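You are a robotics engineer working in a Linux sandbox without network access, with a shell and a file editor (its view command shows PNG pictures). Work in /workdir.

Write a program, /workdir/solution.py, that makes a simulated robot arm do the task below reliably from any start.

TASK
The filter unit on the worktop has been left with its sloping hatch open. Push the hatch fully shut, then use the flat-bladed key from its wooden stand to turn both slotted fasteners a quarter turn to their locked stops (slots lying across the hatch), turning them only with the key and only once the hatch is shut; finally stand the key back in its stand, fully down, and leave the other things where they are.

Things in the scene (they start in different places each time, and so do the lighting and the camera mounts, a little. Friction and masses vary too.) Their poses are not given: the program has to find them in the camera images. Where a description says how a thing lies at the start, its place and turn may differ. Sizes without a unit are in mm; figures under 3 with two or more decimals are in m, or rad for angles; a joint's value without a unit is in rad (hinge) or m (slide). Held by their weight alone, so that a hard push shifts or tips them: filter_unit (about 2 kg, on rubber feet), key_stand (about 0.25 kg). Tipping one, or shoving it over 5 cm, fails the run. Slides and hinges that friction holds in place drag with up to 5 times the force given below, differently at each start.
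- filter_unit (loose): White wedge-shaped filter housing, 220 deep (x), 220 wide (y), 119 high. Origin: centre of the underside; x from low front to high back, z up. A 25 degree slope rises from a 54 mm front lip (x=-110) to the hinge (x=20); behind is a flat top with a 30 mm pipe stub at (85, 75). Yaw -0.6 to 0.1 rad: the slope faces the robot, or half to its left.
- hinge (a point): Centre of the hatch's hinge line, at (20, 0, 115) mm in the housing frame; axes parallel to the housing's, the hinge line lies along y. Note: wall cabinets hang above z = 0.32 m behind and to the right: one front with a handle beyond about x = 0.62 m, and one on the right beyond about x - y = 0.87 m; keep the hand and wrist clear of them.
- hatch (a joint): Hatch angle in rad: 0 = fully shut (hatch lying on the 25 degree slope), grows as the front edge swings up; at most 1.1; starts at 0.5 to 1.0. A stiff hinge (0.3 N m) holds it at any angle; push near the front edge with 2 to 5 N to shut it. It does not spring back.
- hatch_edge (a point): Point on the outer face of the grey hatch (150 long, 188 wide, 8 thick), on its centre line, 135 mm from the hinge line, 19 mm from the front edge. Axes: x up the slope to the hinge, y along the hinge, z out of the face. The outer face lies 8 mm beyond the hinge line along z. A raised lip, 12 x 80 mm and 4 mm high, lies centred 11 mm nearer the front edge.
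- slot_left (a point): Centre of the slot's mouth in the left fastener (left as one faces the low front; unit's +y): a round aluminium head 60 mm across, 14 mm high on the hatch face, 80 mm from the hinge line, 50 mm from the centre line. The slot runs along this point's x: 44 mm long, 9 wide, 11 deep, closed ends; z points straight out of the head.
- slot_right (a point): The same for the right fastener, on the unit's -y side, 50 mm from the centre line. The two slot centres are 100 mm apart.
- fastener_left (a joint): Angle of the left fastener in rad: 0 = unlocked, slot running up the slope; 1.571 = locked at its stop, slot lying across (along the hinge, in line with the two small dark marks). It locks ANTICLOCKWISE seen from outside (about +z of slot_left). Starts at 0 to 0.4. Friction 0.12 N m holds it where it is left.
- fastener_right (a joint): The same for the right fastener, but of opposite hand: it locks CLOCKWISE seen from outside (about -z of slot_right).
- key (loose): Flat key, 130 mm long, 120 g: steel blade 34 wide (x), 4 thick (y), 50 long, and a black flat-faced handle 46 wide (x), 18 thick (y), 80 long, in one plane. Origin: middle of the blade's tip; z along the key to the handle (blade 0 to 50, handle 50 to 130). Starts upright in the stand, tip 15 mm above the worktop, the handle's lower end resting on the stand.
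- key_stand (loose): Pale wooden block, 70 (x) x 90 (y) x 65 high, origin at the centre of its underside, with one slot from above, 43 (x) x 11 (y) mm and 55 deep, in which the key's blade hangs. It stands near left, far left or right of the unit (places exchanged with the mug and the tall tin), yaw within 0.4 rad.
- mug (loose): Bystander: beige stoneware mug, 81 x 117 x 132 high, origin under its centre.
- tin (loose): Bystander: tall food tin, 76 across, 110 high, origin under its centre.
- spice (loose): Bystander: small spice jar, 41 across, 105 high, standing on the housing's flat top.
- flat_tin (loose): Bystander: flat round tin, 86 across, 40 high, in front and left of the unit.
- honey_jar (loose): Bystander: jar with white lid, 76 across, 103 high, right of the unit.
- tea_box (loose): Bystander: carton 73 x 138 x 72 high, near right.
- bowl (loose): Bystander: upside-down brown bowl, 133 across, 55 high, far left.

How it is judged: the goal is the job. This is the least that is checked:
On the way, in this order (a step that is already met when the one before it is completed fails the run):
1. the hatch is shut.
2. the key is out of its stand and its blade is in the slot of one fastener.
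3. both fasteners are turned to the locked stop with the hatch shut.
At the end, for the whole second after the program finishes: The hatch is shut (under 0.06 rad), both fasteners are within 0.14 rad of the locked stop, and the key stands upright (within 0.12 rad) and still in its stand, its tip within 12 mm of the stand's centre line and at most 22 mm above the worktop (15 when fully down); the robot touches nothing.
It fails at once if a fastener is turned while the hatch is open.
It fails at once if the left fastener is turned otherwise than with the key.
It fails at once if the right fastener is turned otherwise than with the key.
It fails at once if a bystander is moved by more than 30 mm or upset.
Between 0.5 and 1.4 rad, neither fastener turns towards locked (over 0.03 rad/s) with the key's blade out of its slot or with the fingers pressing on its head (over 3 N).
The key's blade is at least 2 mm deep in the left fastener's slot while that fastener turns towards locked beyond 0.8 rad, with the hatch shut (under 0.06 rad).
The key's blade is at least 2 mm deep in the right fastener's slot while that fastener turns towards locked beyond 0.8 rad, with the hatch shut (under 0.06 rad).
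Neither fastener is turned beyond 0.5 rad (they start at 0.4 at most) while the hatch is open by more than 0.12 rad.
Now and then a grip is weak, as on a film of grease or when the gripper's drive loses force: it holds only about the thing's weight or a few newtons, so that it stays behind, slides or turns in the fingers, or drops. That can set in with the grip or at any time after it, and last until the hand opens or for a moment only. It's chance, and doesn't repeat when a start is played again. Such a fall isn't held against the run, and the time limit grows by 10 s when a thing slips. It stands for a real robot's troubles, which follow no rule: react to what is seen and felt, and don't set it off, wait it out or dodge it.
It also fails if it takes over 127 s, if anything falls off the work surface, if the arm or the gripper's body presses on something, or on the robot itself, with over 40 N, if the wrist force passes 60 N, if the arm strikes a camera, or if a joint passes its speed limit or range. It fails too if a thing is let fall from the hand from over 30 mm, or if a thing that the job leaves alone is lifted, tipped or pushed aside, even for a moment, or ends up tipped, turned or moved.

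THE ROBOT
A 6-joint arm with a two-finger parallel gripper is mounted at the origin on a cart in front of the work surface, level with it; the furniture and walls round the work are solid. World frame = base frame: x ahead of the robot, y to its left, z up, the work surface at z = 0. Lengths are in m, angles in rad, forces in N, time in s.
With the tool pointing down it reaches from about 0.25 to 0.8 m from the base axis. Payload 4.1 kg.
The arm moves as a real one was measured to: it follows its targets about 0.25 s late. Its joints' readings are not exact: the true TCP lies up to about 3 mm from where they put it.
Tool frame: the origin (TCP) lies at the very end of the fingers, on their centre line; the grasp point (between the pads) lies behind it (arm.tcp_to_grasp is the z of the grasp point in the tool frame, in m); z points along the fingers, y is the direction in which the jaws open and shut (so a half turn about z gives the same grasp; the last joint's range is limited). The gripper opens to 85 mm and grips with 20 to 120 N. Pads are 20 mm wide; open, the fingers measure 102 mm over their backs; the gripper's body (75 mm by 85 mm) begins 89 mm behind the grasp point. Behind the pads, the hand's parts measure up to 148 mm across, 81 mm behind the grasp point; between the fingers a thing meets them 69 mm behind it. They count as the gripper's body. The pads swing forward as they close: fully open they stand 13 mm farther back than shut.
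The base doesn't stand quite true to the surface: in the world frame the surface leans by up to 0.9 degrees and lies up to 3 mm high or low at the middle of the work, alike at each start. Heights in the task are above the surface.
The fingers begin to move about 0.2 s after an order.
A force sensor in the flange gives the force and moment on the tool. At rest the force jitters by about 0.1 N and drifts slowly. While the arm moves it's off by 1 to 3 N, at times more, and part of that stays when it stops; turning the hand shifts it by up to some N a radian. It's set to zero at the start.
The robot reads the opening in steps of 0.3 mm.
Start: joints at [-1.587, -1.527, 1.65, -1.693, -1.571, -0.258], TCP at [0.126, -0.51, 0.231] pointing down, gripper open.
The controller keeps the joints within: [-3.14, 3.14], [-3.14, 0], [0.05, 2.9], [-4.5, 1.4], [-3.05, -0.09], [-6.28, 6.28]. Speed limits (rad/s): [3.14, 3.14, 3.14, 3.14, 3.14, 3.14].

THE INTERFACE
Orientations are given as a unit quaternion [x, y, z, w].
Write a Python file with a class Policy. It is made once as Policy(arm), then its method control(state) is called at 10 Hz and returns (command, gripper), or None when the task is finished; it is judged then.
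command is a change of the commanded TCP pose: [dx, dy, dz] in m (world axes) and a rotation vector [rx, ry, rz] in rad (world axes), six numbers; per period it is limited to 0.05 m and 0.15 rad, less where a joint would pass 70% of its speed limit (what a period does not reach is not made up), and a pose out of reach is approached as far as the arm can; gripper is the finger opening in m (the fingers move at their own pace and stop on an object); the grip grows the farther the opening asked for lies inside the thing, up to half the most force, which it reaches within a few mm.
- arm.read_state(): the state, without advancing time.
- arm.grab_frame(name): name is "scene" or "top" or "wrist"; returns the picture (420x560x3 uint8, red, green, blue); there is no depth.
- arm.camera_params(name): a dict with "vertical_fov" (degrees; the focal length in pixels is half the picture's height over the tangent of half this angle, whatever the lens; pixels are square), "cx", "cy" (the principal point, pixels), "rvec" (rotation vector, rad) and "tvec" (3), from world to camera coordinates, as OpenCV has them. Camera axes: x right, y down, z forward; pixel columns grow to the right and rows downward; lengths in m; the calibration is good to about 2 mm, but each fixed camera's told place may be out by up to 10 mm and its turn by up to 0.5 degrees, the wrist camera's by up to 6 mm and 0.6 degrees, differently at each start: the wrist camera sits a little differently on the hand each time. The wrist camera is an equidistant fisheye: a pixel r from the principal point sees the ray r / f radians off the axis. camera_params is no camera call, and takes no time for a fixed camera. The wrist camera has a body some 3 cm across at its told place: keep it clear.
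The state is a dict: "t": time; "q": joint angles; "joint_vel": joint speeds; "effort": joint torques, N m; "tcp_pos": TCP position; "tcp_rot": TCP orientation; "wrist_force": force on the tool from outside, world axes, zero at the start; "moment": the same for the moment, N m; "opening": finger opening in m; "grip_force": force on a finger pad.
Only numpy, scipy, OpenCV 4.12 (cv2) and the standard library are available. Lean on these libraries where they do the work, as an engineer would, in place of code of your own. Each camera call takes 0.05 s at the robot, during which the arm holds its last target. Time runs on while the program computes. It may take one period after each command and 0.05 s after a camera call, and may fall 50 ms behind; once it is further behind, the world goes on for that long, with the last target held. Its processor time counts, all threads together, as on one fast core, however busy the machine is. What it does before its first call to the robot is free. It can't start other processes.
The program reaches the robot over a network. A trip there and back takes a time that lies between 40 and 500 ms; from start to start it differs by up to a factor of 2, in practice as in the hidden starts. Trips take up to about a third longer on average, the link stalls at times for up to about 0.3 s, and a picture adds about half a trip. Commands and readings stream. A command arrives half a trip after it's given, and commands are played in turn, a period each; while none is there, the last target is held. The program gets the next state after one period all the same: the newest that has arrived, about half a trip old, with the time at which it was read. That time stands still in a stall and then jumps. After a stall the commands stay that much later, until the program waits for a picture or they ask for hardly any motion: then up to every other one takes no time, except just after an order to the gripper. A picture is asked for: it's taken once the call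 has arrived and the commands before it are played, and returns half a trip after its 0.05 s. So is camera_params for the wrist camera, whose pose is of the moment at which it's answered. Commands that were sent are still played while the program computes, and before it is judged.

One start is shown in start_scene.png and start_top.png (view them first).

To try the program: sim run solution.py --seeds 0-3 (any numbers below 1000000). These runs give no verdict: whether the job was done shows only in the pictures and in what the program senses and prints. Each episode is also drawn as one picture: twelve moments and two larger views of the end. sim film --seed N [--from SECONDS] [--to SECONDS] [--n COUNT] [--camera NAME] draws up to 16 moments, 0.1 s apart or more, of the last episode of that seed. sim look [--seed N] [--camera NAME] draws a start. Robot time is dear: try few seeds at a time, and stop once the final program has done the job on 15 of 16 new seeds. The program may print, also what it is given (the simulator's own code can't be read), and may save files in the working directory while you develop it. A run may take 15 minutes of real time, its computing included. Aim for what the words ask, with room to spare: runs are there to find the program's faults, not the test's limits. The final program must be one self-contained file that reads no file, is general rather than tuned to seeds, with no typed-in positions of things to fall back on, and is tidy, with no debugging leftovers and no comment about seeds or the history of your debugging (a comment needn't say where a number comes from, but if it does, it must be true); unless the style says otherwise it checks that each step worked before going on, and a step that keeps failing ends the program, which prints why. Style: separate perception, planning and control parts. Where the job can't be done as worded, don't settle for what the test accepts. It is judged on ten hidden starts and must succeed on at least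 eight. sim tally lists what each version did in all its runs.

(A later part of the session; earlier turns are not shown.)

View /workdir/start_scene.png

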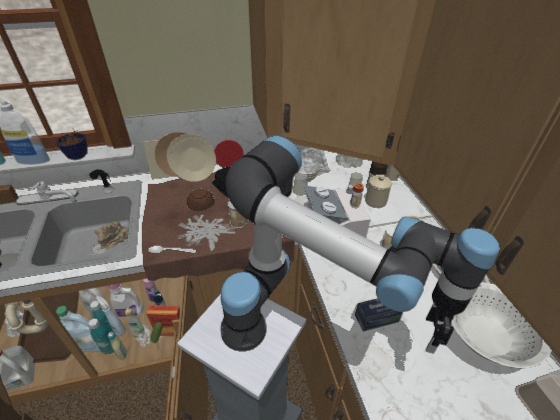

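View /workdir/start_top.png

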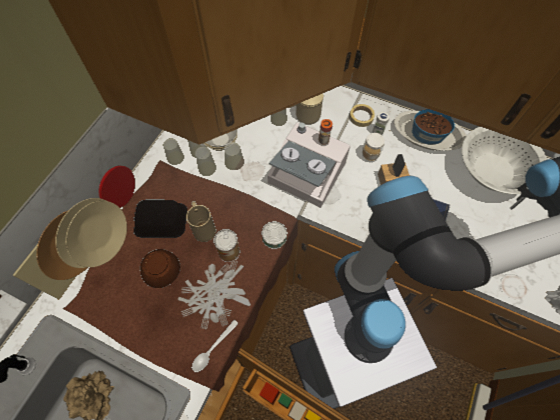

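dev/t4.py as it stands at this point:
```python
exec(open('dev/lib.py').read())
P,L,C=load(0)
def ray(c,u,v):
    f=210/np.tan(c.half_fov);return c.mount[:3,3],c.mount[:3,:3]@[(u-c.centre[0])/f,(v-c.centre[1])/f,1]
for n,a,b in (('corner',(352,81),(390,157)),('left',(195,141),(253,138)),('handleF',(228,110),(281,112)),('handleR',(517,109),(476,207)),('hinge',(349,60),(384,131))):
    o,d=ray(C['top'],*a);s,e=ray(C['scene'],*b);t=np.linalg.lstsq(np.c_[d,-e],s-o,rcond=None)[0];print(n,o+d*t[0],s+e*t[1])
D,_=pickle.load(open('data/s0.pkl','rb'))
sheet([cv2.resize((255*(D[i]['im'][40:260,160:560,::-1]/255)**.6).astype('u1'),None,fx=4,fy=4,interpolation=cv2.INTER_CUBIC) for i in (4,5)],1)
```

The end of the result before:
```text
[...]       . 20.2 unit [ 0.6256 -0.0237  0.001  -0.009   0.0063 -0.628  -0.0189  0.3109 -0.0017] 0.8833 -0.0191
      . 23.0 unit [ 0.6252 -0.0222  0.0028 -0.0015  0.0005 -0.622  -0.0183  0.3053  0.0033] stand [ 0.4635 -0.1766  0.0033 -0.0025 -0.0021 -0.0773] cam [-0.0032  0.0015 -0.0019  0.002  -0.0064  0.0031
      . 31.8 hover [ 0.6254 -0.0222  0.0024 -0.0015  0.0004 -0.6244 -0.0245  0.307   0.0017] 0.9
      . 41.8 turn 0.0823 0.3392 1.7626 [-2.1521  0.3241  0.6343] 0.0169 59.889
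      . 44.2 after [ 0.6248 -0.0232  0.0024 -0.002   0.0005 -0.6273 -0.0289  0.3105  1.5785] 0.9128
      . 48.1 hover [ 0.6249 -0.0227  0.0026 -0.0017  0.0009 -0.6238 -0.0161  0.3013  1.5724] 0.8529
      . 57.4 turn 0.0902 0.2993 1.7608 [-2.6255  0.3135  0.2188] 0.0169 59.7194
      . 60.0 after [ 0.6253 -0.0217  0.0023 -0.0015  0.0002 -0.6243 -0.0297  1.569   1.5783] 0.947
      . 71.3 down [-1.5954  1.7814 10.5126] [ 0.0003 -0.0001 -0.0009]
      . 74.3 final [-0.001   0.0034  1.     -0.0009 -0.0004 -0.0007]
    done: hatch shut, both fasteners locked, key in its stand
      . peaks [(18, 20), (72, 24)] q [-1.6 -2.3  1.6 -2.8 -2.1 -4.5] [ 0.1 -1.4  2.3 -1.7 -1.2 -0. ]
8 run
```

```bash
cd /workdir; python3 -c "
exec(open('dev/lib.py').read())
P,L,C=load(21);print([(round(l[0]['t'],1),l[2].round(0).tolist()) for l in L if 19.5<l[0]['t']<23.5][::2])
ims=[]
for s in range(20,28):
  P,L,C=load(s);a,b=[cv2.resize(i[80:290,170:450,::-1],None,fx=1.9,fy=1.9,interpolation=cv2.INTER_CUBIC) for i in P[0]['top']]
  ims+=[b,cv2.convertScaleAbs(cv2.absdiff(a,b),alpha=3)]
sheet(ims,4)"
```

View /tmp/a.png

```bash
cd /workdir; sed -n '/^class Scene/,$p' solution.py | head -330
```

```bash
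cd /workdir; sed -n '/^class Scene/,$p' solution.py | tail -n +331; awk 'length>120' solution.py
```

```text
[(19.5, [-3.0, 2.0, -7.0]), (19.7, [-4.0, 1.0, -8.0]), (20.5, [-3.0, 1.0, -8.0]), (20.7, [-4.0, 1.0, -8.0]), (20.9, [-2.0, 2.0, -8.0]), (21.1, [-3.0, 3.0, -8.0]), (21.3, [-3.0, 1.0, -7.0]), (21.5, [-5.0, 2.0, -7.0]), (21.7, [-5.0, 3.0, -7.0]), (21.9, [-4.0, 2.0, -8.0]), (22.1, [-4.0, 0.0, -7.0]), (22.3, [-3.0, 1.0, -8.0]), (22.5, [-3.0, 1.0, -8.0]), (22.7, [0.0, -0.0, 0.0])]
```

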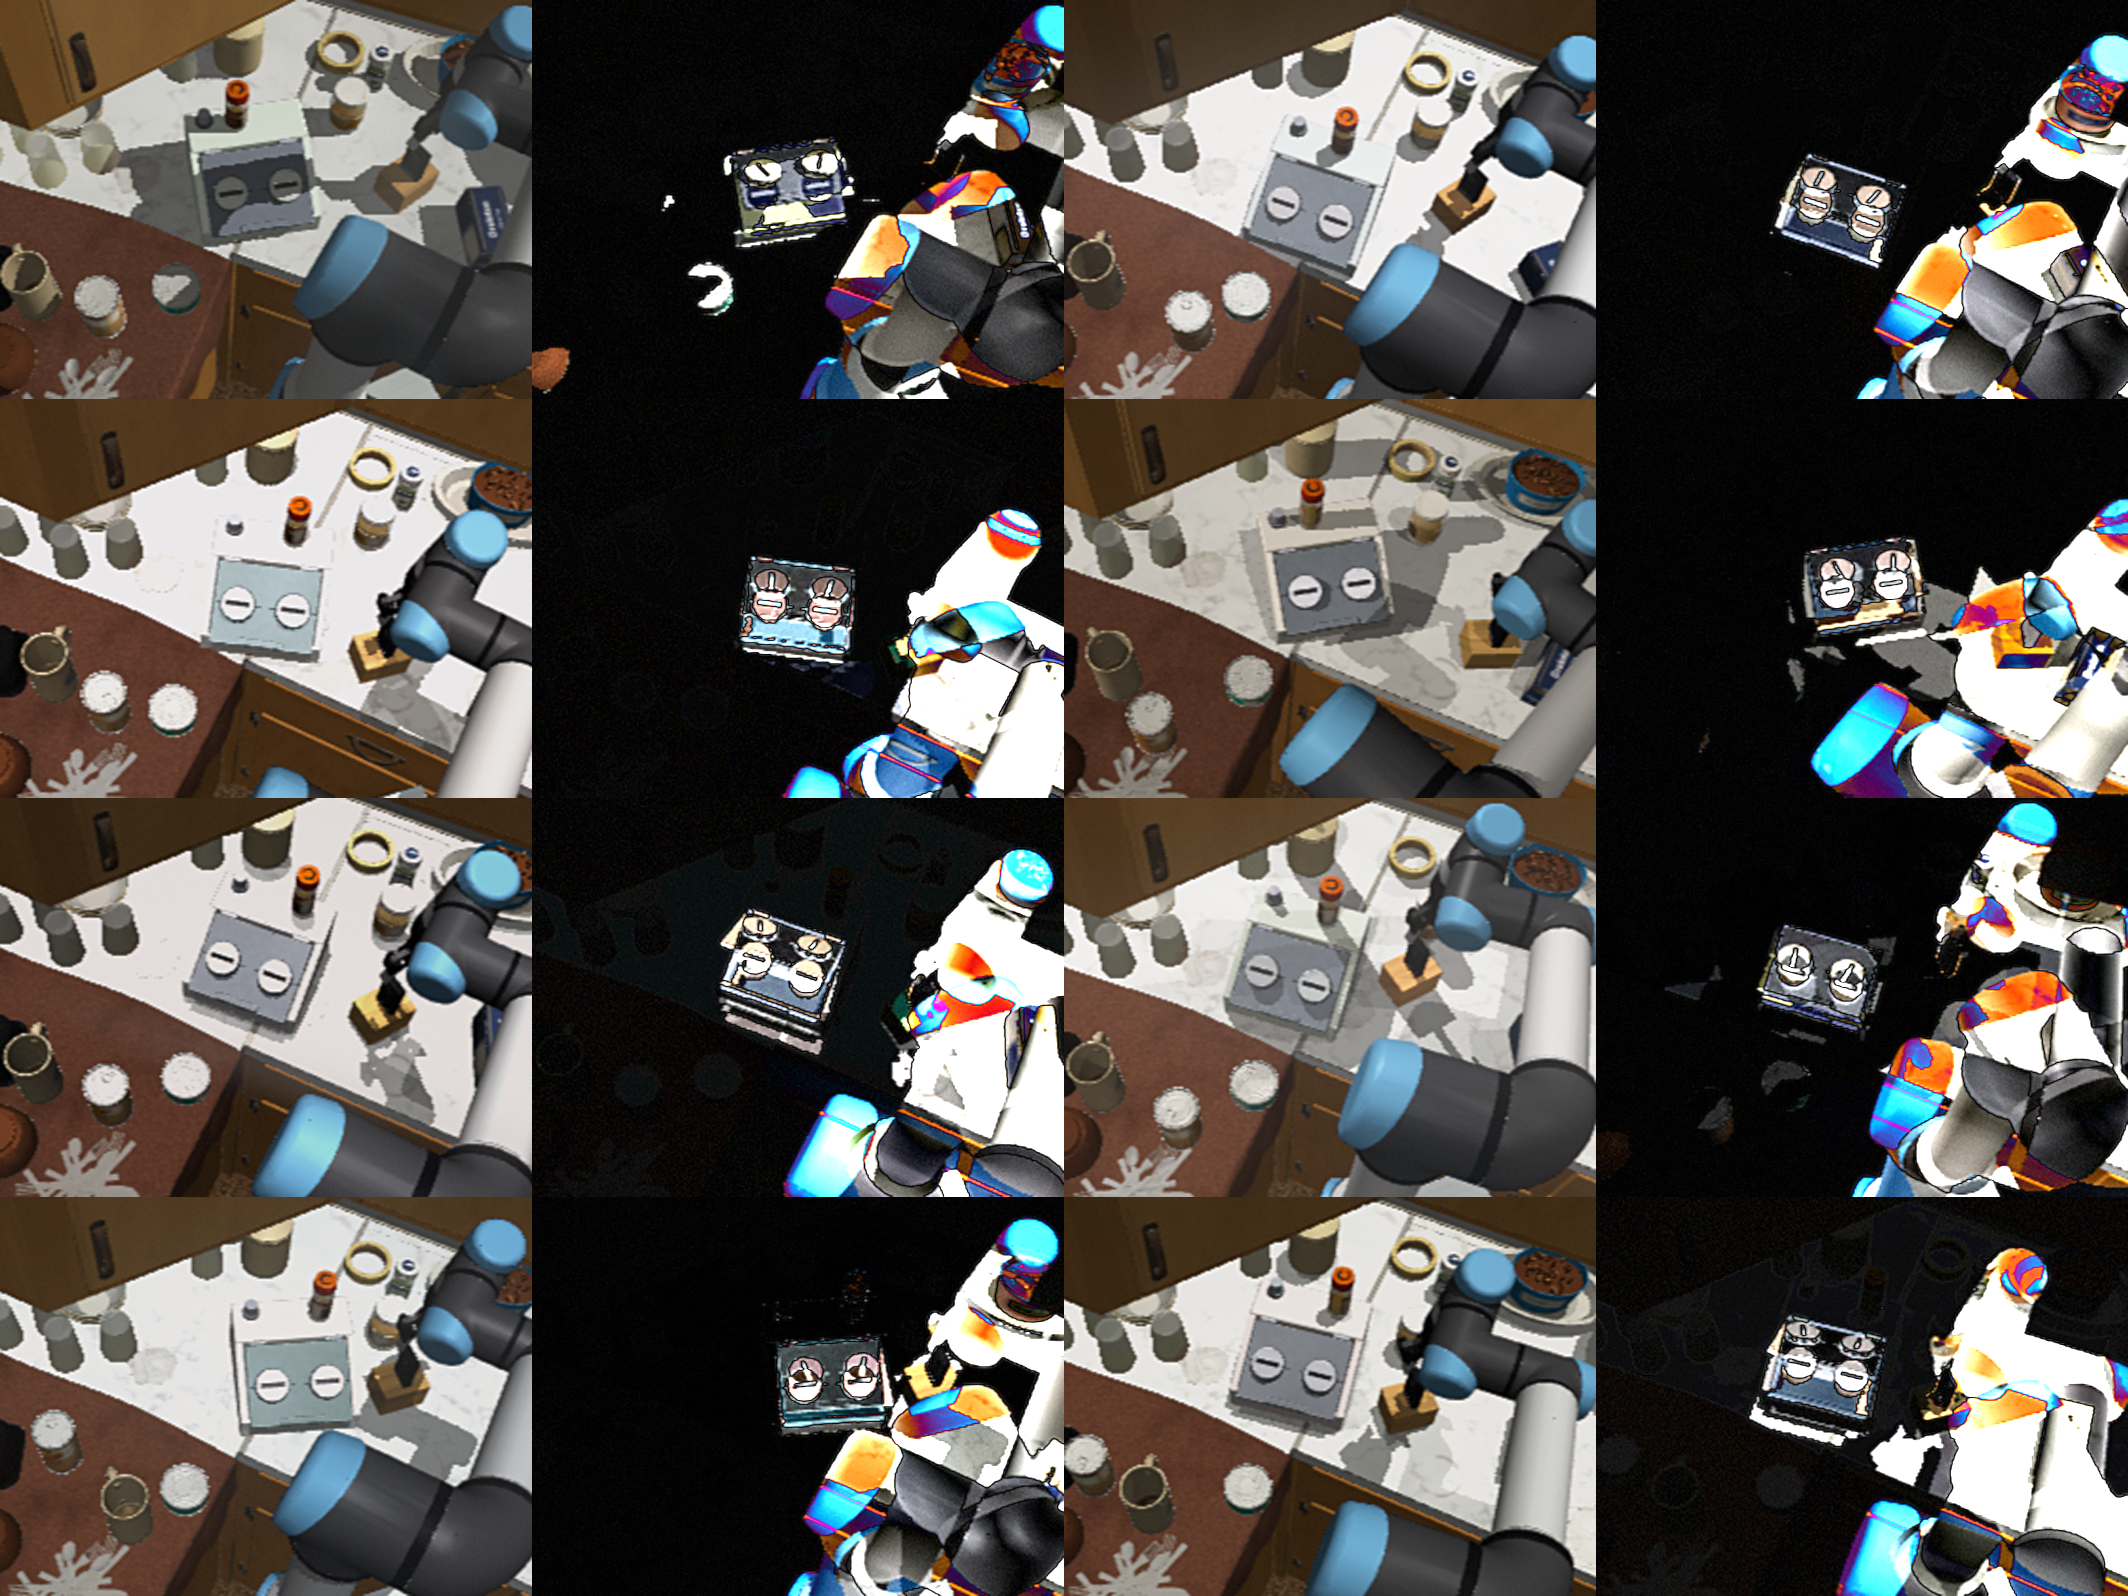

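```text
class Scene:
    """What is known of the camera's mount, the unit, the stand and the key."""

    def __init__(self, camera):
        self.camera = camera
        self.pads = Pads()
        self.unit = self.stand = None
        self.key = None         # its pose, while it is out of the hand
        self.held = None        # the key, while it is in the hand
        self.gripped = None     # its pose in the hand when the fingers closed
        self.tip_doubt = None   # how far off the height of its tip may be
        self.views = []         # taken before the stand is touched; they calibrate the camera

    def view(self, picture, tool, opening):
        view = View(self.camera, picture, tool, opening)
        if self.held is not None:
            key = self.held.frames(view)[0]
            view.hand |= view.cover([transform(key, corners(box)) for box in (HANDLE_BOX, BLADE_BOX)], 3)
        return view

    def survey(self, view, unit_in_sight):
        self.views.append(view)
        fit([(v, self.pads) for v in self.views], [self.camera, self.pads], (14, 10, 6, 3, 2))
        self.stand = self.stand or find_stand(view)
        if unit_in_sight:
            self.unit = self.unit or find_unit(view, np.arange(0.5, 1.05, 0.125))

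    def calibrate(self, unit_views):
        """Fit the camera's mount and the things together, to all the pictures so far."""
        things = [self.pads, self.stand]
        sightings = [(v, m) for v in self.views for m in things] + [(v, self.unit) for v in unit_views]
        fit(sightings, [self.camera, self.unit] + things, (5, 3, 2))

    def finish_calibration(self):
        """Calibrate with the pictures of the shut hatch and of the key; later fits only follow shifts."""
        self.calibrate(self.views[-2:])
        self.unit.anchor([0.005, 0.005, 0.0005, 0.002, 0.002, 0.03, 0.01, 0.02, 0.02])
        self.stand.anchor([0.01, 0.01, 0.0005, 0.002, 0.002, 0.2])
        self.find_key(self.views[-1])
        self.views = []

    def track_unit(self, view):
        if track(view, self.unit) < 0.55:
            self.unit = find_unit(view, np.arange(0, 1.05, 0.125))
        if self.unit is None:
            raise StepFailed("lost sight of the filter unit")

    def check_fastener(self, view, side, expected):
        """Read a fastener's angle after a turn: near the expected one, unless another fits better."""
        self.unit.expect_fastener(side, expected)
        self.track_unit(view)
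        near_expected, share = self.unit.x.copy(), support(view, self.unit)
        self.unit.read_slots(view, [side])
        fit([(view, self.unit)], [self.unit], (3, 2))
        if support(view, self.unit) <= share:
            self.unit.x = near_expected

    def track_stand(self, view):
        if track(view, self.stand) < 0.5:
            raise StepFailed("lost sight of the key stand")

    def hatch_is_shut(self):
        """Judged by the hatch's slope, which is better known than how the unit leans."""
        return SLOPE - np.arcsin(self.unit.hatch()[2, 0]) < 0.04

    def is_locked(self, side):
        return abs(self.unit.fastener_angle(side) - LOCKED) < 0.06

    def find_key(self, view):
        key = LooseKey(self.stand.seat(), [0.004, 0.004, 0.002, 0.03, 0.01, 0.1])
        fit([(view, key)], [key], (9, 6, 3, 2))
        self.key = key.body() if support(view, key) > 0.6 else None

    def key_is_seated(self):
        if self.key is None:
            return False
        key = inverse(self.stand.seat()) @ self.key
        return key[2, 2] > np.cos(0.08) and np.hypot(*key[:2, 3]) < 0.008 and key[2, 3] < 0.004

    def note_grip(self, view, key):
        """Record how the key, expected at this pose, sits in the hand that has just closed on it."""
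        offset = difference(inverse(view.tool) @ key @ HANDLE_MIDDLE, turn(y=np.pi))
        between_pads = shift(offset[0], 0, offset[2]) @ turn(y=np.pi + offset[4]) @ inverse(HANDLE_MIDDLE)
        self.held = HeldKey(between_pads, 0.003, 0.006)
        fit([(view, self.held)], [self.held], (8, 4, 2))
        self.gripped, self.tip_doubt = self.held.in_tool(), 0.003
        if self.key_is_seated():    # from this near, the key gives the stand's height best
            self.stand.x[2] = self.stand.mean[2] = self.held.frames(view)[0][2, 3] - KEY_REST_HEIGHT

    def track_blade(self, view):
        """Refine the held key's pose while the stand is behind its blade."""
        self.held = HeldKey(self.held.in_tool(), 0.004, 0.05)
        fit([(view, self.held), (view, HeldBlade(self.held))], [self.held], (7, 4, 2))

    def key_has_moved(self, view, suspected):
        """Whether the key no longer sits in the hand as it did; if so it is found again, or given up."""
        if view.opening < EMPTY_OPENING:
            self.held = None
            return True
        if self.held.is_seen(view, both_ends=suspected):
            return False
        last = self.held.in_tool()
        self.held = HeldKey(last, 0.002, 0.006)
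        fit([(view, self.held)], [self.held], (4, 2))
        if self.held.is_seen(view, both_ends=suspected) and separation(self.held.in_tool(), last)[0] < 0.002:
            return False
        self.held, self.tip_doubt = find_held_key(view, self.gripped), 0.006
        return True

    def key_rests_on_unit(self, tool):
        tip = (inverse(self.unit.slot(LEFT, 0)) @ tool @ self.held.in_tool())[:3, 3]
        return abs(tip[0]) < 0.08 and -0.15 < tip[1] < 0.05 and tip[2] < self.tip_doubt


# ======================================================================================
# Planning
# ======================================================================================

CAMERA_INWARD = -np.pi      # spin that puts the wrist camera on the robot's side, away from the cabinets
GRASP_HEIGHT = 0.088        # of the grasp point, along the key from its tip
GRASP_LEANS = (0.21, 0.28, 0.35)    # of the hand against the key; a lean shows the blade to the camera
PUSH_RADIUS = 0.130         # from the hinge line, just short of the hatch's lip
CARRY_HEIGHT = 0.150        # of the key's tip, above the unit and the bystanders on the worktop
LIFT = 0.070                # takes the blade out of the stand
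HOVER = 0.025               # of the key's tip over a slot, while a picture is taken
DETOUR_CORNER = (-0.045, 0.160)     # in the unit's frame

CABINET_HEIGHT = 0.32
CABINET_NORMALS = np.array([(1, 0, 0), (np.sqrt(0.5), -np.sqrt(0.5), 0)])
CABINET_DISTANCES = np.array([0.62, 0.87 * np.sqrt(0.5)])
HAND_SPHERES = np.array([(0, 0.055, -0.11, 0.02), (0, -0.055, -0.11, 0.02), (0, 0, -0.15, 0.045),
                         (0, 0, -0.22, 0.045), (0, 0, -0.31, 0.06), (0.077, 0, -0.19, 0.02)])


def tool_pose(position, heading, lean, spin):
    """The tool pointing down and, by lean, along the heading; spin turns it about its own axis."""
    return shift(*position) @ turn(z=heading) @ turn(y=-lean) @ turn(x=np.pi) @ turn(z=spin)


SURVEY_RIGHT = tool_pose((0.31, -0.27, 0.28), -0.4, 0.44, 0)
SURVEY_AHEAD = tool_pose((0.42, 0.00, 0.28), -0.3, 0.55, 0)
SURVEY_LEFT = tool_pose((0.36, 0.27, 0.28), 0.4, 0.44, 0)
SWING_ROUND = tool_pose((0.45, 0.00, 0.27), -0.3, SLOPE, CAMERA_INWARD / 2)


def push_pose(unit, angle, lift=0.0):
    """The shut fingers' leading corner on the hatch at this angle, the hand square to the slope."""
    pose = unit.hatch(0) @ tool_pose((0, 0, 0), 0, 0, CAMERA_INWARD)
    pose[:3, 3] = transform(unit.hatch(angle), (-PUSH_RADIUS, 0, HATCH_BOX[1][2] + lift))
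    return pose @ shift(x=-PAD_HALF_WIDTH)


def hatch_view_pose(unit):
    return unit.hatch(0) @ tool_pose((-0.025, 0, 0.095), 0, 0, CAMERA_INWARD)


def raised(pose, height):
    return shift(z=height) @ pose


def cabinet_overlap(tool):
    """How far the hand and wrist reach into the zones of the front and the right wall cabinet."""
    centres, radii = transform(tool, HAND_SPHERES[:, :3]), HAND_SPHERES[:, 3:]
    depth = centres @ CABINET_NORMALS.T - CABINET_DISTANCES + radii
    return np.where(centres[:, 2:] + radii > CABINET_HEIGHT, depth, 0).max(0).clip(0)


def clear_of_cabinets(tool):
    return shift(*(-cabinet_overlap(tool) @ CABINET_NORMALS)) @ tool


def grasp_pose(key, tcp_to_grasp):
    """A grasp across the handle's flat faces, leaning no more than the cabinets ask for."""
    grasps = [key @ tool_pose((0, 0, GRASP_HEIGHT), 0, lean, CAMERA_INWARD) @ shift(z=-tcp_to_grasp)
              for lean in GRASP_LEANS]
    return min(grasps, key=lambda grasp: cabinet_overlap(raised(grasp, LIFT)).max())


def stand_view_pose(grasp):
    return raised(grasp, 0.085)


def transit(start, goal, unit, lowest=(0, 0, 0), height=CARRY_HEIGHT):
    """Waypoints from start to goal that carry the tool's lowest point across at a height.

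    Things stand on the unit's flat top, so the way leads round its front corners.
    """
    ends = [clear_of_cabinets(raised(pose, max(0, height - transform(pose, lowest)[2]))) for pose in (start, goal)]
    a, b = (transform(inverse(unit.body()) @ pose, lowest) for pose in ends)
    detour = []
    for y in (DETOUR_CORNER[1], -DETOUR_CORNER[1]):
        if (a[1] - y) * (b[1] - y) < 0:
            share = (y - a[1]) / (b[1] - a[1])
            excess = max(0, a[0] + share * (b[0] - a[0]) - DETOUR_CORNER[0])
            detour.append(shift(*(-excess * unit.body()[:3, 0])) @ interpolate(*ends, share))
    return [ends[0], *detour, ends[1], goal]


# ======================================================================================
# Control
# ======================================================================================

PERIOD = 0.1


class ForceSensor:
    """The contact wrench: the reading less an offset that is learnt as a function of orientation."""

    def __init__(self):
        self.normal = [1e-2 * np.eye(6), 1e-2 * np.eye(9)]
        self.right = [np.zeros(6), np.zeros(9)]
        self.recent = []
        self.tare = np.zeros(6)

    def update(self, rotation, force, moment, free):
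        bias = np.c_[rotation, np.eye(3)]
        terms = bias, np.c_[bias, np.cross((0, 0, 1), rotation.T).T]
        wrench = []
        for normal, right, term, reading in zip(self.normal, self.right, terms, (force, moment)):
            if free:
                normal += term.T @ term
                right += term.T @ reading
            wrench.extend(reading - term @ np.linalg.solve(normal, right))
        self.recent = self.recent[-2:] + [np.array(wrench)]

    def zero(self):
        self.tare = np.mean(self.recent, 0)

    @property
    def force(self):
        return (self.recent[-1] - self.tare)[:3]

    @property
    def moment(self):
        return (self.recent[-1] - self.tare)[3:]


class Robot:
    """Motions as generators that yield one change of the commanded pose per period."""

    SPEED, TURN_RATE = 0.28, 1.1
    ACCELERATION, TURN_ACCELERATION = 0.8, 4.0
    PROBE_SPEED = 0.005
    TOUCH = 5.0             # N
    FIRM_GRIP = 53.0        # N; a sound grip reads 60
    SENSOR_Z = -0.208       # the flange, in the tool frame

    def __init__(self, state):
        self.sensor = ForceSensor()
        self.free = True    # nothing is being touched, so the sensor's offset can be learnt
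        self.gripper = FULL_OPENING
        self.grip_was_weak = False      # since this was last cleared
        self.update(state)
        self.target = self.pose.copy()

    def update(self, state):
        self.state = state
        self.grip_was_weak |= self.grip_is_weak()
        self.pose = to_pose(np.r_[state["tcp_pos"], Rotation.from_quat(state["tcp_rot"]).as_rotvec()])
        self.sensor.update(self.pose[:3, :3], state["wrist_force"], state["moment"], self.free)

    def wrench_in(self, frame):
        """Contact force and moment on the tool, in a frame's axes and about its origin."""
        lever = transform(self.pose, (0, 0, self.SENSOR_Z)) - frame[:3, 3]
        force = self.sensor.force
        return force @ frame[:3, :3], (self.sensor.moment + np.cross(lever, force)) @ frame[:3, :3]

    def step_to(self, pose):
        command = difference(pose, self.target)
        self.target = pose
        return command

    def hold(self, periods):
        for _ in range(periods):
            yield np.zeros(6)

    def move(self, *waypoints, speed=SPEED, turn_rate=TURN_RATE, stop=None):
        """Run through the waypoints without pausing; returns whether stop() ended it early."""
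        poses = [self.target, *waypoints]
        steps = np.array([difference(b, a) for a, b in zip(poses, poses[1:])])
        lengths = np.linalg.norm(steps.reshape(-1, 2, 3), axis=2)
        times = (lengths / (speed, turn_rate)).max(1) + 1e-6
        ends = np.cumsum(times)
        ramp = (lengths / times[:, None] / (self.ACCELERATION, self.TURN_ACCELERATION)).max()
        ramp, cruise = (ramp, ends[-1]) if ramp < ends[-1] else [np.sqrt(ramp * ends[-1])] * 2
        profile = np.convolve(*(np.ones(int(t / PERIOD) + 1) for t in (ramp, cruise)))
        for progress in np.cumsum(profile) / profile.sum() * ends[-1]:
            if stop is not None and stop():
                return True
            i = min(np.searchsorted(ends, progress), len(steps) - 1)
            yield self.step_to(interpolate(poses[i], poses[i + 1], 1 - (ends[i] - progress) / times[i]))
        return False

    def settle(self, tolerance=0.0015):
        """Wait for the arm to catch up with its target, and make up for steps that were cut short."""
        for _ in range(2):
            for _ in range(20):
                distance, angle = separation(self.pose, self.target)
                if distance < tolerance and angle < 5 * tolerance:
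                    return
                yield np.zeros(6)
            if not self.free:
                return
            goal, self.target = self.target, self.pose
            yield from self.move(goal)
        raise StepFailed("the arm does not reach its target")

    def expect_contact(self):
        """From now on a change in the sensor's reading is contact. Call this at rest."""
        self.free = False
        self.sensor.zero()

    def probe(self, direction, distance, lead):
        """Creep along a direction until something is touched; returns whether it was.

        The arm is stiff and its readings come late, so the target never runs more than lead
        ahead of the measured position: that bounds the force however slow the link is.
        """
        start, travel = self.target, 0.0
        for _ in range(30 + int(distance / 0.0001)):
            reached = (self.pose[:3, 3] - start[:3, 3]) @ direction
            if -self.sensor.force @ direction > self.TOUCH:
                yield self.step_to(shift(*(reached * direction)) @ start)
                return True
            if reached > distance - 0.0007:
                break
            travel = max(travel, min(travel + self.PROBE_SPEED * PERIOD, reached + lead, distance))
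            yield self.step_to(shift(*(travel * direction)) @ start)
        return False
```

```text
    def open_hand(self, opening):
        self.gripper = opening
        for _ in range(20):
            yield np.zeros(6)
            if self.state["opening"] > opening - 0.01:
                break

    def close_hand(self):
        self.gripper = 0.0
        yield from self.hold(5)
        for _ in range(10):
            if self.state["grip_force"] > 5:
                break
            yield np.zeros(6)

    def grip_is_weak(self):
        return self.state["grip_force"] < self.FIRM_GRIP


# ======================================================================================
# Task
# ======================================================================================

TRIES = 3
FINGER_LEAD, KEY_LEAD = 0.0015, 0.0024      # see Robot.probe; the bare fingers are the stiffer
INSERT_DEPTH = 0.008
GRASP_OPENING = 0.050
BACKLASH = 0.149            # the turn of the 34 x 4 mm blade in the 9 mm slot before it drives


class KeySlipped(Exception):
    """The key has moved in the fingers or left them."""


class Task:
    """The steps of the job, as generators of arm commands."""

    def __init__(self, arm):
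        self.arm = arm
        self.robot = Robot(arm.read_state())
        self.scene = Scene(Camera("wrist", arm.camera_params("wrist"), self.robot.pose))

    def run(self):
        yield from self.survey()
        yield from self.shut_hatch()
        for _ in range(TRIES + 2):
            try:
                yield from self.take_key()
                for side in (RIGHT, LEFT):
                    yield from self.lock(side)
            except KeySlipped as slip:
                print(f"{slip}; taking a new grip")
                yield from self.free_key()
            seated = yield from self.return_key()
            if seated and self.scene.is_locked(LEFT) and self.scene.is_locked(RIGHT):
                print("done: hatch shut, both fasteners locked, key in its stand")
                return
        raise StepFailed("the key keeps slipping")

    def look(self):
        robot = self.robot
        yield from robot.settle()
        picture = self.arm.grab_frame("wrist")
        robot.update(self.arm.read_state())
        return self.scene.view(picture, robot.pose, robot.state["opening"])

    def key_has_moved(self, view):
        suspected, self.robot.grip_was_weak = self.robot.grip_was_weak, False
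        moved = self.scene.key_has_moved(view, suspected)
        return moved

    def check_grip(self, view):
        if self.key_has_moved(view):
            raise KeySlipped("the key has slipped")
        if self.robot.grip_is_weak():
            raise KeySlipped("the grip has gone weak")

    def tool_for(self, key):
        """The tool pose that puts the held key at this pose."""
        return key @ inverse(self.scene.held.in_tool())

    def carry_to(self, key):
        """Waypoints that bring the held key to a pose, over the things in between if it is far."""
        start, goal = self.robot.target, self.tool_for(key)
        tip = self.scene.held.in_tool()[:3, 3]
        if np.linalg.norm((transform(start, tip) - key[:3, 3])[:2]) < 0.04:
            return [goal]
        return transit(start, goal, self.scene.unit, tip)

    def key_in(self, frame):
        """The held key's measured pose in a frame."""
        return inverse(frame) @ self.robot.pose @ self.scene.held.in_tool()

    def survey(self):
        scene = self.scene
        for pose in (SURVEY_RIGHT, SURVEY_AHEAD, SURVEY_LEFT):
            yield from self.robot.move(pose)
            scene.survey((yield from self.look()), unit_in_sight=pose is not SURVEY_RIGHT)
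            if scene.unit and scene.stand:
                scene.calibrate(scene.views)
                return
        raise StepFailed("cannot find the " + ("key stand" if scene.unit else "filter unit"))

    def shut_hatch(self):
        robot, scene = self.robot, self.scene
        approach, last_angle = [SWING_ROUND], 0.037
        for _ in range(TRIES):
            unit = scene.unit
            robot.gripper = 0.0
            start = push_pose(unit, unit.hatch_angle, 0.015)
            yield from robot.move(*approach, raised(start, 0.03), start)
            yield from robot.settle(0.003)
            robot.expect_contact()
            normal = unit.hatch(0)[:3, 2]
            arc = [push_pose(unit, angle) for angle in np.linspace(unit.hatch_angle, last_angle, 10)]
            if not (yield from robot.move(*arc, speed=0.05, stop=lambda: robot.sensor.force @ normal > 20)):
                yield from robot.settle(0.004)
                robot.expect_contact()      # from here on, the hinge's drag is discounted
                yield from robot.probe(-normal, 0.012, FINGER_LEAD)
            yield from robot.move(raised(robot.pose, 0.04))
            robot.gripper = GRASP_OPENING
            yield from robot.move(hatch_view_pose(unit))
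            robot.free = True
            view = yield from self.look()
            unit.x[Unit.HATCH] = 0
            scene.track_unit(view)
            if scene.hatch_is_shut():
                scene.unit.read_slots(view)
                scene.views.append(view)
                return
            approach, last_angle = [], 0.07
        raise StepFailed("the hatch does not shut")

    def take_key(self):
        robot, scene = self.robot, self.scene
        above = stand_view_pose(grasp_pose(scene.stand.seat(), self.arm.tcp_to_grasp))
        if scene.views:
            yield from robot.move(*transit(robot.target, above, scene.unit, height=above[2, 3] + 0.02))
            scene.views.append((yield from self.look()))
            scene.finish_calibration()
        if scene.key is None:
            raise StepFailed("the key is not in its stand")
        grasp = grasp_pose(scene.key, self.arm.tcp_to_grasp)
        robot.expect_contact()
        if (yield from robot.move(raised(grasp, 0.07), grasp, speed=0.10, stop=lambda: robot.sensor.force[2] > 10)):
            yield from robot.move(above)
            raise KeySlipped("the fingers met the key")
        yield from robot.settle(0.003)
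        for _ in range(TRIES + 1):
            yield from robot.close_hand()
            view = yield from self.look()
            if not robot.grip_is_weak() and view.opening > EMPTY_OPENING:
                break
            print("no firm grip on the key; gripping again")
            yield from robot.open_hand(GRASP_OPENING)
        else:
            raise StepFailed("cannot grip the key firmly")
        robot.grip_was_weak = False
        scene.note_grip(view, scene.key)
        yield from robot.move(raised(grasp, 0.025), speed=0.08)
        self.check_grip((yield from self.look()))
        yield from robot.move(raised(grasp, LIFT), speed=0.10)

    def lock(self, side):
        robot, scene = self.robot, self.scene
        for aim in (0.0, 0.0, 0.002, -0.002):       # across the slot
            if scene.is_locked(side):
                return
            robot.free = True
            hover = scene.unit.slot(side) @ shift(z=HOVER)
            while (yield from robot.move(*self.carry_to(hover), stop=lambda: robot.grip_was_weak)):
                self.check_grip((yield from self.look()))
            view = yield from self.look()
            self.check_grip(view)
            scene.track_unit(view)
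            if not scene.hatch_is_shut():
                raise StepFailed("the hatch has come open")
            seat = yield from self.insert(side, aim)
            angle = scene.unit.fastener_angle(side) if seat is None else (yield from self.turn_to_stop(side, seat))
            yield from self.withdraw()
            view = yield from self.look()
            scene.check_fastener(view, side, angle)
            self.check_grip(view)
        if not scene.is_locked(side):
            raise StepFailed(f"the {'left' if side == LEFT else 'right'} fastener does not lock")

    def insert(self, side, aim):
        """Ease the blade into the slot; returns the key's pose in the slot, or None if it missed."""
        robot, doubt = self.robot, self.scene.tip_doubt
        slot = self.scene.unit.slot(side)
        robot.expect_contact()
        yield from robot.move(self.tool_for(slot @ shift(0, aim, doubt)), speed=0.05)
        depth = INSERT_DEPTH
        if (yield from robot.probe(-slot[:3, 2], doubt + depth, KEY_LEAD)):
            depth = -self.key_in(slot)[2, 3] - 0.002
            if depth < doubt:
                return None
            yield from robot.move(self.tool_for(slot @ shift(0, aim, -depth)))      # off the slot's floor
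            yield from robot.hold(10)
        return shift(0, aim, -depth)

    def withdraw(self):
        yield from self.robot.move(shift(*(0.025 * self.scene.unit.hatch()[:3, 2])) @ self.robot.target, speed=0.05)

    def free_key(self):
        """A key that has slid down onto the unit is gripped anew where it rests, and lifted off."""
        robot, scene = self.robot, self.scene
        if scene.held is None or not scene.key_rests_on_unit(robot.pose):
            return
        if robot.grip_is_weak():
            robot.gripper = robot.state["opening"] + 0.010      # briefly, before the key can topple
            yield from robot.hold(2)
            yield from robot.close_hand()
        yield from self.withdraw()
        self.key_has_moved((yield from self.look()))

    def turn_to_stop(self, side, seat):
        """Turn briskly to just short of the stop, creep on until the moment rises, and unload the blade."""
        robot, unit = self.robot, self.scene.unit
        unlocked = unit.slot(side, 0)

        def tool_at(angle):
            return self.tool_for(unit.slot(side, angle) @ seat)

        def measured():
            key = self.key_in(unlocked)
            return side * np.arctan2(key[1, 0], key[0, 0])

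        def moment():
            return -side * robot.wrench_in(unlocked)[1][2]

        def jammed():
            return moment() > 1.1 or np.linalg.norm(robot.sensor.force) > 25 or robot.state["opening"] > 0.021

        angle = LOCKED + BACKLASH - 0.02
        arc = [tool_at(a) for a in np.linspace(unit.fastener_angle(side), angle, 20)]
        if not (yield from robot.move(*arc, turn_rate=0.7, stop=jammed)):
            moments = []
            while len(moments) < 50 and measured() < LOCKED + BACKLASH + 0.15 and not jammed():
                moments.append(moment())
                if moments[-1] > np.median(moments) + 0.2:
                    break
                angle = max(angle, min(angle + 0.008, measured() + 0.04))
                yield robot.step_to(tool_at(angle))
        reached = np.clip(measured() - BACKLASH, unit.fastener_angle(side), LOCKED)
        yield from robot.move(*(tool_at(a) for a in np.linspace(measured(), reached, 4)))
        return reached

    def return_key(self):
        """Stand the key in its stand and let go; returns whether it is then seen fully down."""
        robot, scene = self.robot, self.scene
        for _ in range(TRIES + 1):
            if scene.held is None or (yield from self.lower_into_stand()):
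                break
        else:
            raise StepFailed("the key does not go into its stand")
        yield from robot.open_hand(GRASP_OPENING)
        scene.held = None
        above = stand_view_pose(grasp_pose(scene.stand.seat(), self.arm.tcp_to_grasp))
        if separation(robot.target, above)[0] < 0.11:
            path = [raised(robot.target, max(0, above[2, 3] - robot.target[2, 3])), above]
        else:
            path = transit(robot.target, above, scene.unit, height=above[2, 3] + 0.02)
        yield from robot.move(*path, speed=0.15)
        robot.free = True
        view = yield from self.look()
        scene.track_stand(view)
        scene.find_key(view)
        return scene.key_is_seated()

    def lower_into_stand(self):
        """One try at bringing the held key to rest in its stand; returns whether it worked."""
        robot, scene = self.robot, self.scene
        tip = self.key_in(scene.stand.seat())[:3, 3]
        inside = np.hypot(*tip[:2]) < 0.015 and tip[2] < STAND_MOUTH - 0.010
        if not inside and not (yield from self.enter_stand()):
            return False
        seat = scene.stand.seat()
        yield from robot.move(self.tool_for(seat @ shift(z=scene.tip_doubt)), speed=0.06)
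        yield from robot.probe(-seat[:3, 2], 2 * scene.tip_doubt + 0.002, KEY_LEAD)
        return True

    def enter_stand(self):
        """Line the blade up over the stand and ease its tip in; returns whether it went in."""
        robot, scene = self.robot, self.scene
        robot.free = True
        hover = scene.stand.seat() @ shift(z=LIFT)
        if (yield from robot.move(*self.carry_to(hover), stop=lambda: robot.grip_was_weak)):
            # The key may hang lower by now: go on gently and look from higher up.
            yield from robot.move(*self.carry_to(raised(hover, 0.02)), speed=0.15, turn_rate=0.7)
        view = yield from self.look()
        if self.key_has_moved(view):
            if scene.held is None:
                return False
            key = self.key_in(hover)
            if abs(key[0, 3]) > 0.008 or key[2, 2] < np.cos(0.1):
                return False
        scene.track_stand(view)
        scene.track_blade(view)
        seat = scene.stand.seat()
        robot.expect_contact()
        yield from robot.move(self.tool_for(seat @ shift(z=STAND_MOUTH + scene.tip_doubt)), speed=0.04)
        blocked = yield from robot.probe(-seat[:3, 2], 2 * scene.tip_doubt + 0.002, KEY_LEAD)
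        # A weak grip gives way without any force to feel, so the picture has a say too.
        if blocked or scene.key_has_moved((yield from self.look()), suspected=False):
            yield from robot.move(raised(robot.target, 0.02))
            return False
        return True


class Policy:
    def __init__(self, arm):
        self.task = Task(arm)
        self.commands = self.task.run()

    def control(self, state):
        self.task.robot.update(state)
        try:
            return next(self.commands), self.task.robot.gripper
        except StopIteration:
            return None
        except StepFailed as failure:
            print(f"stopped: {failure}")
            return None
```

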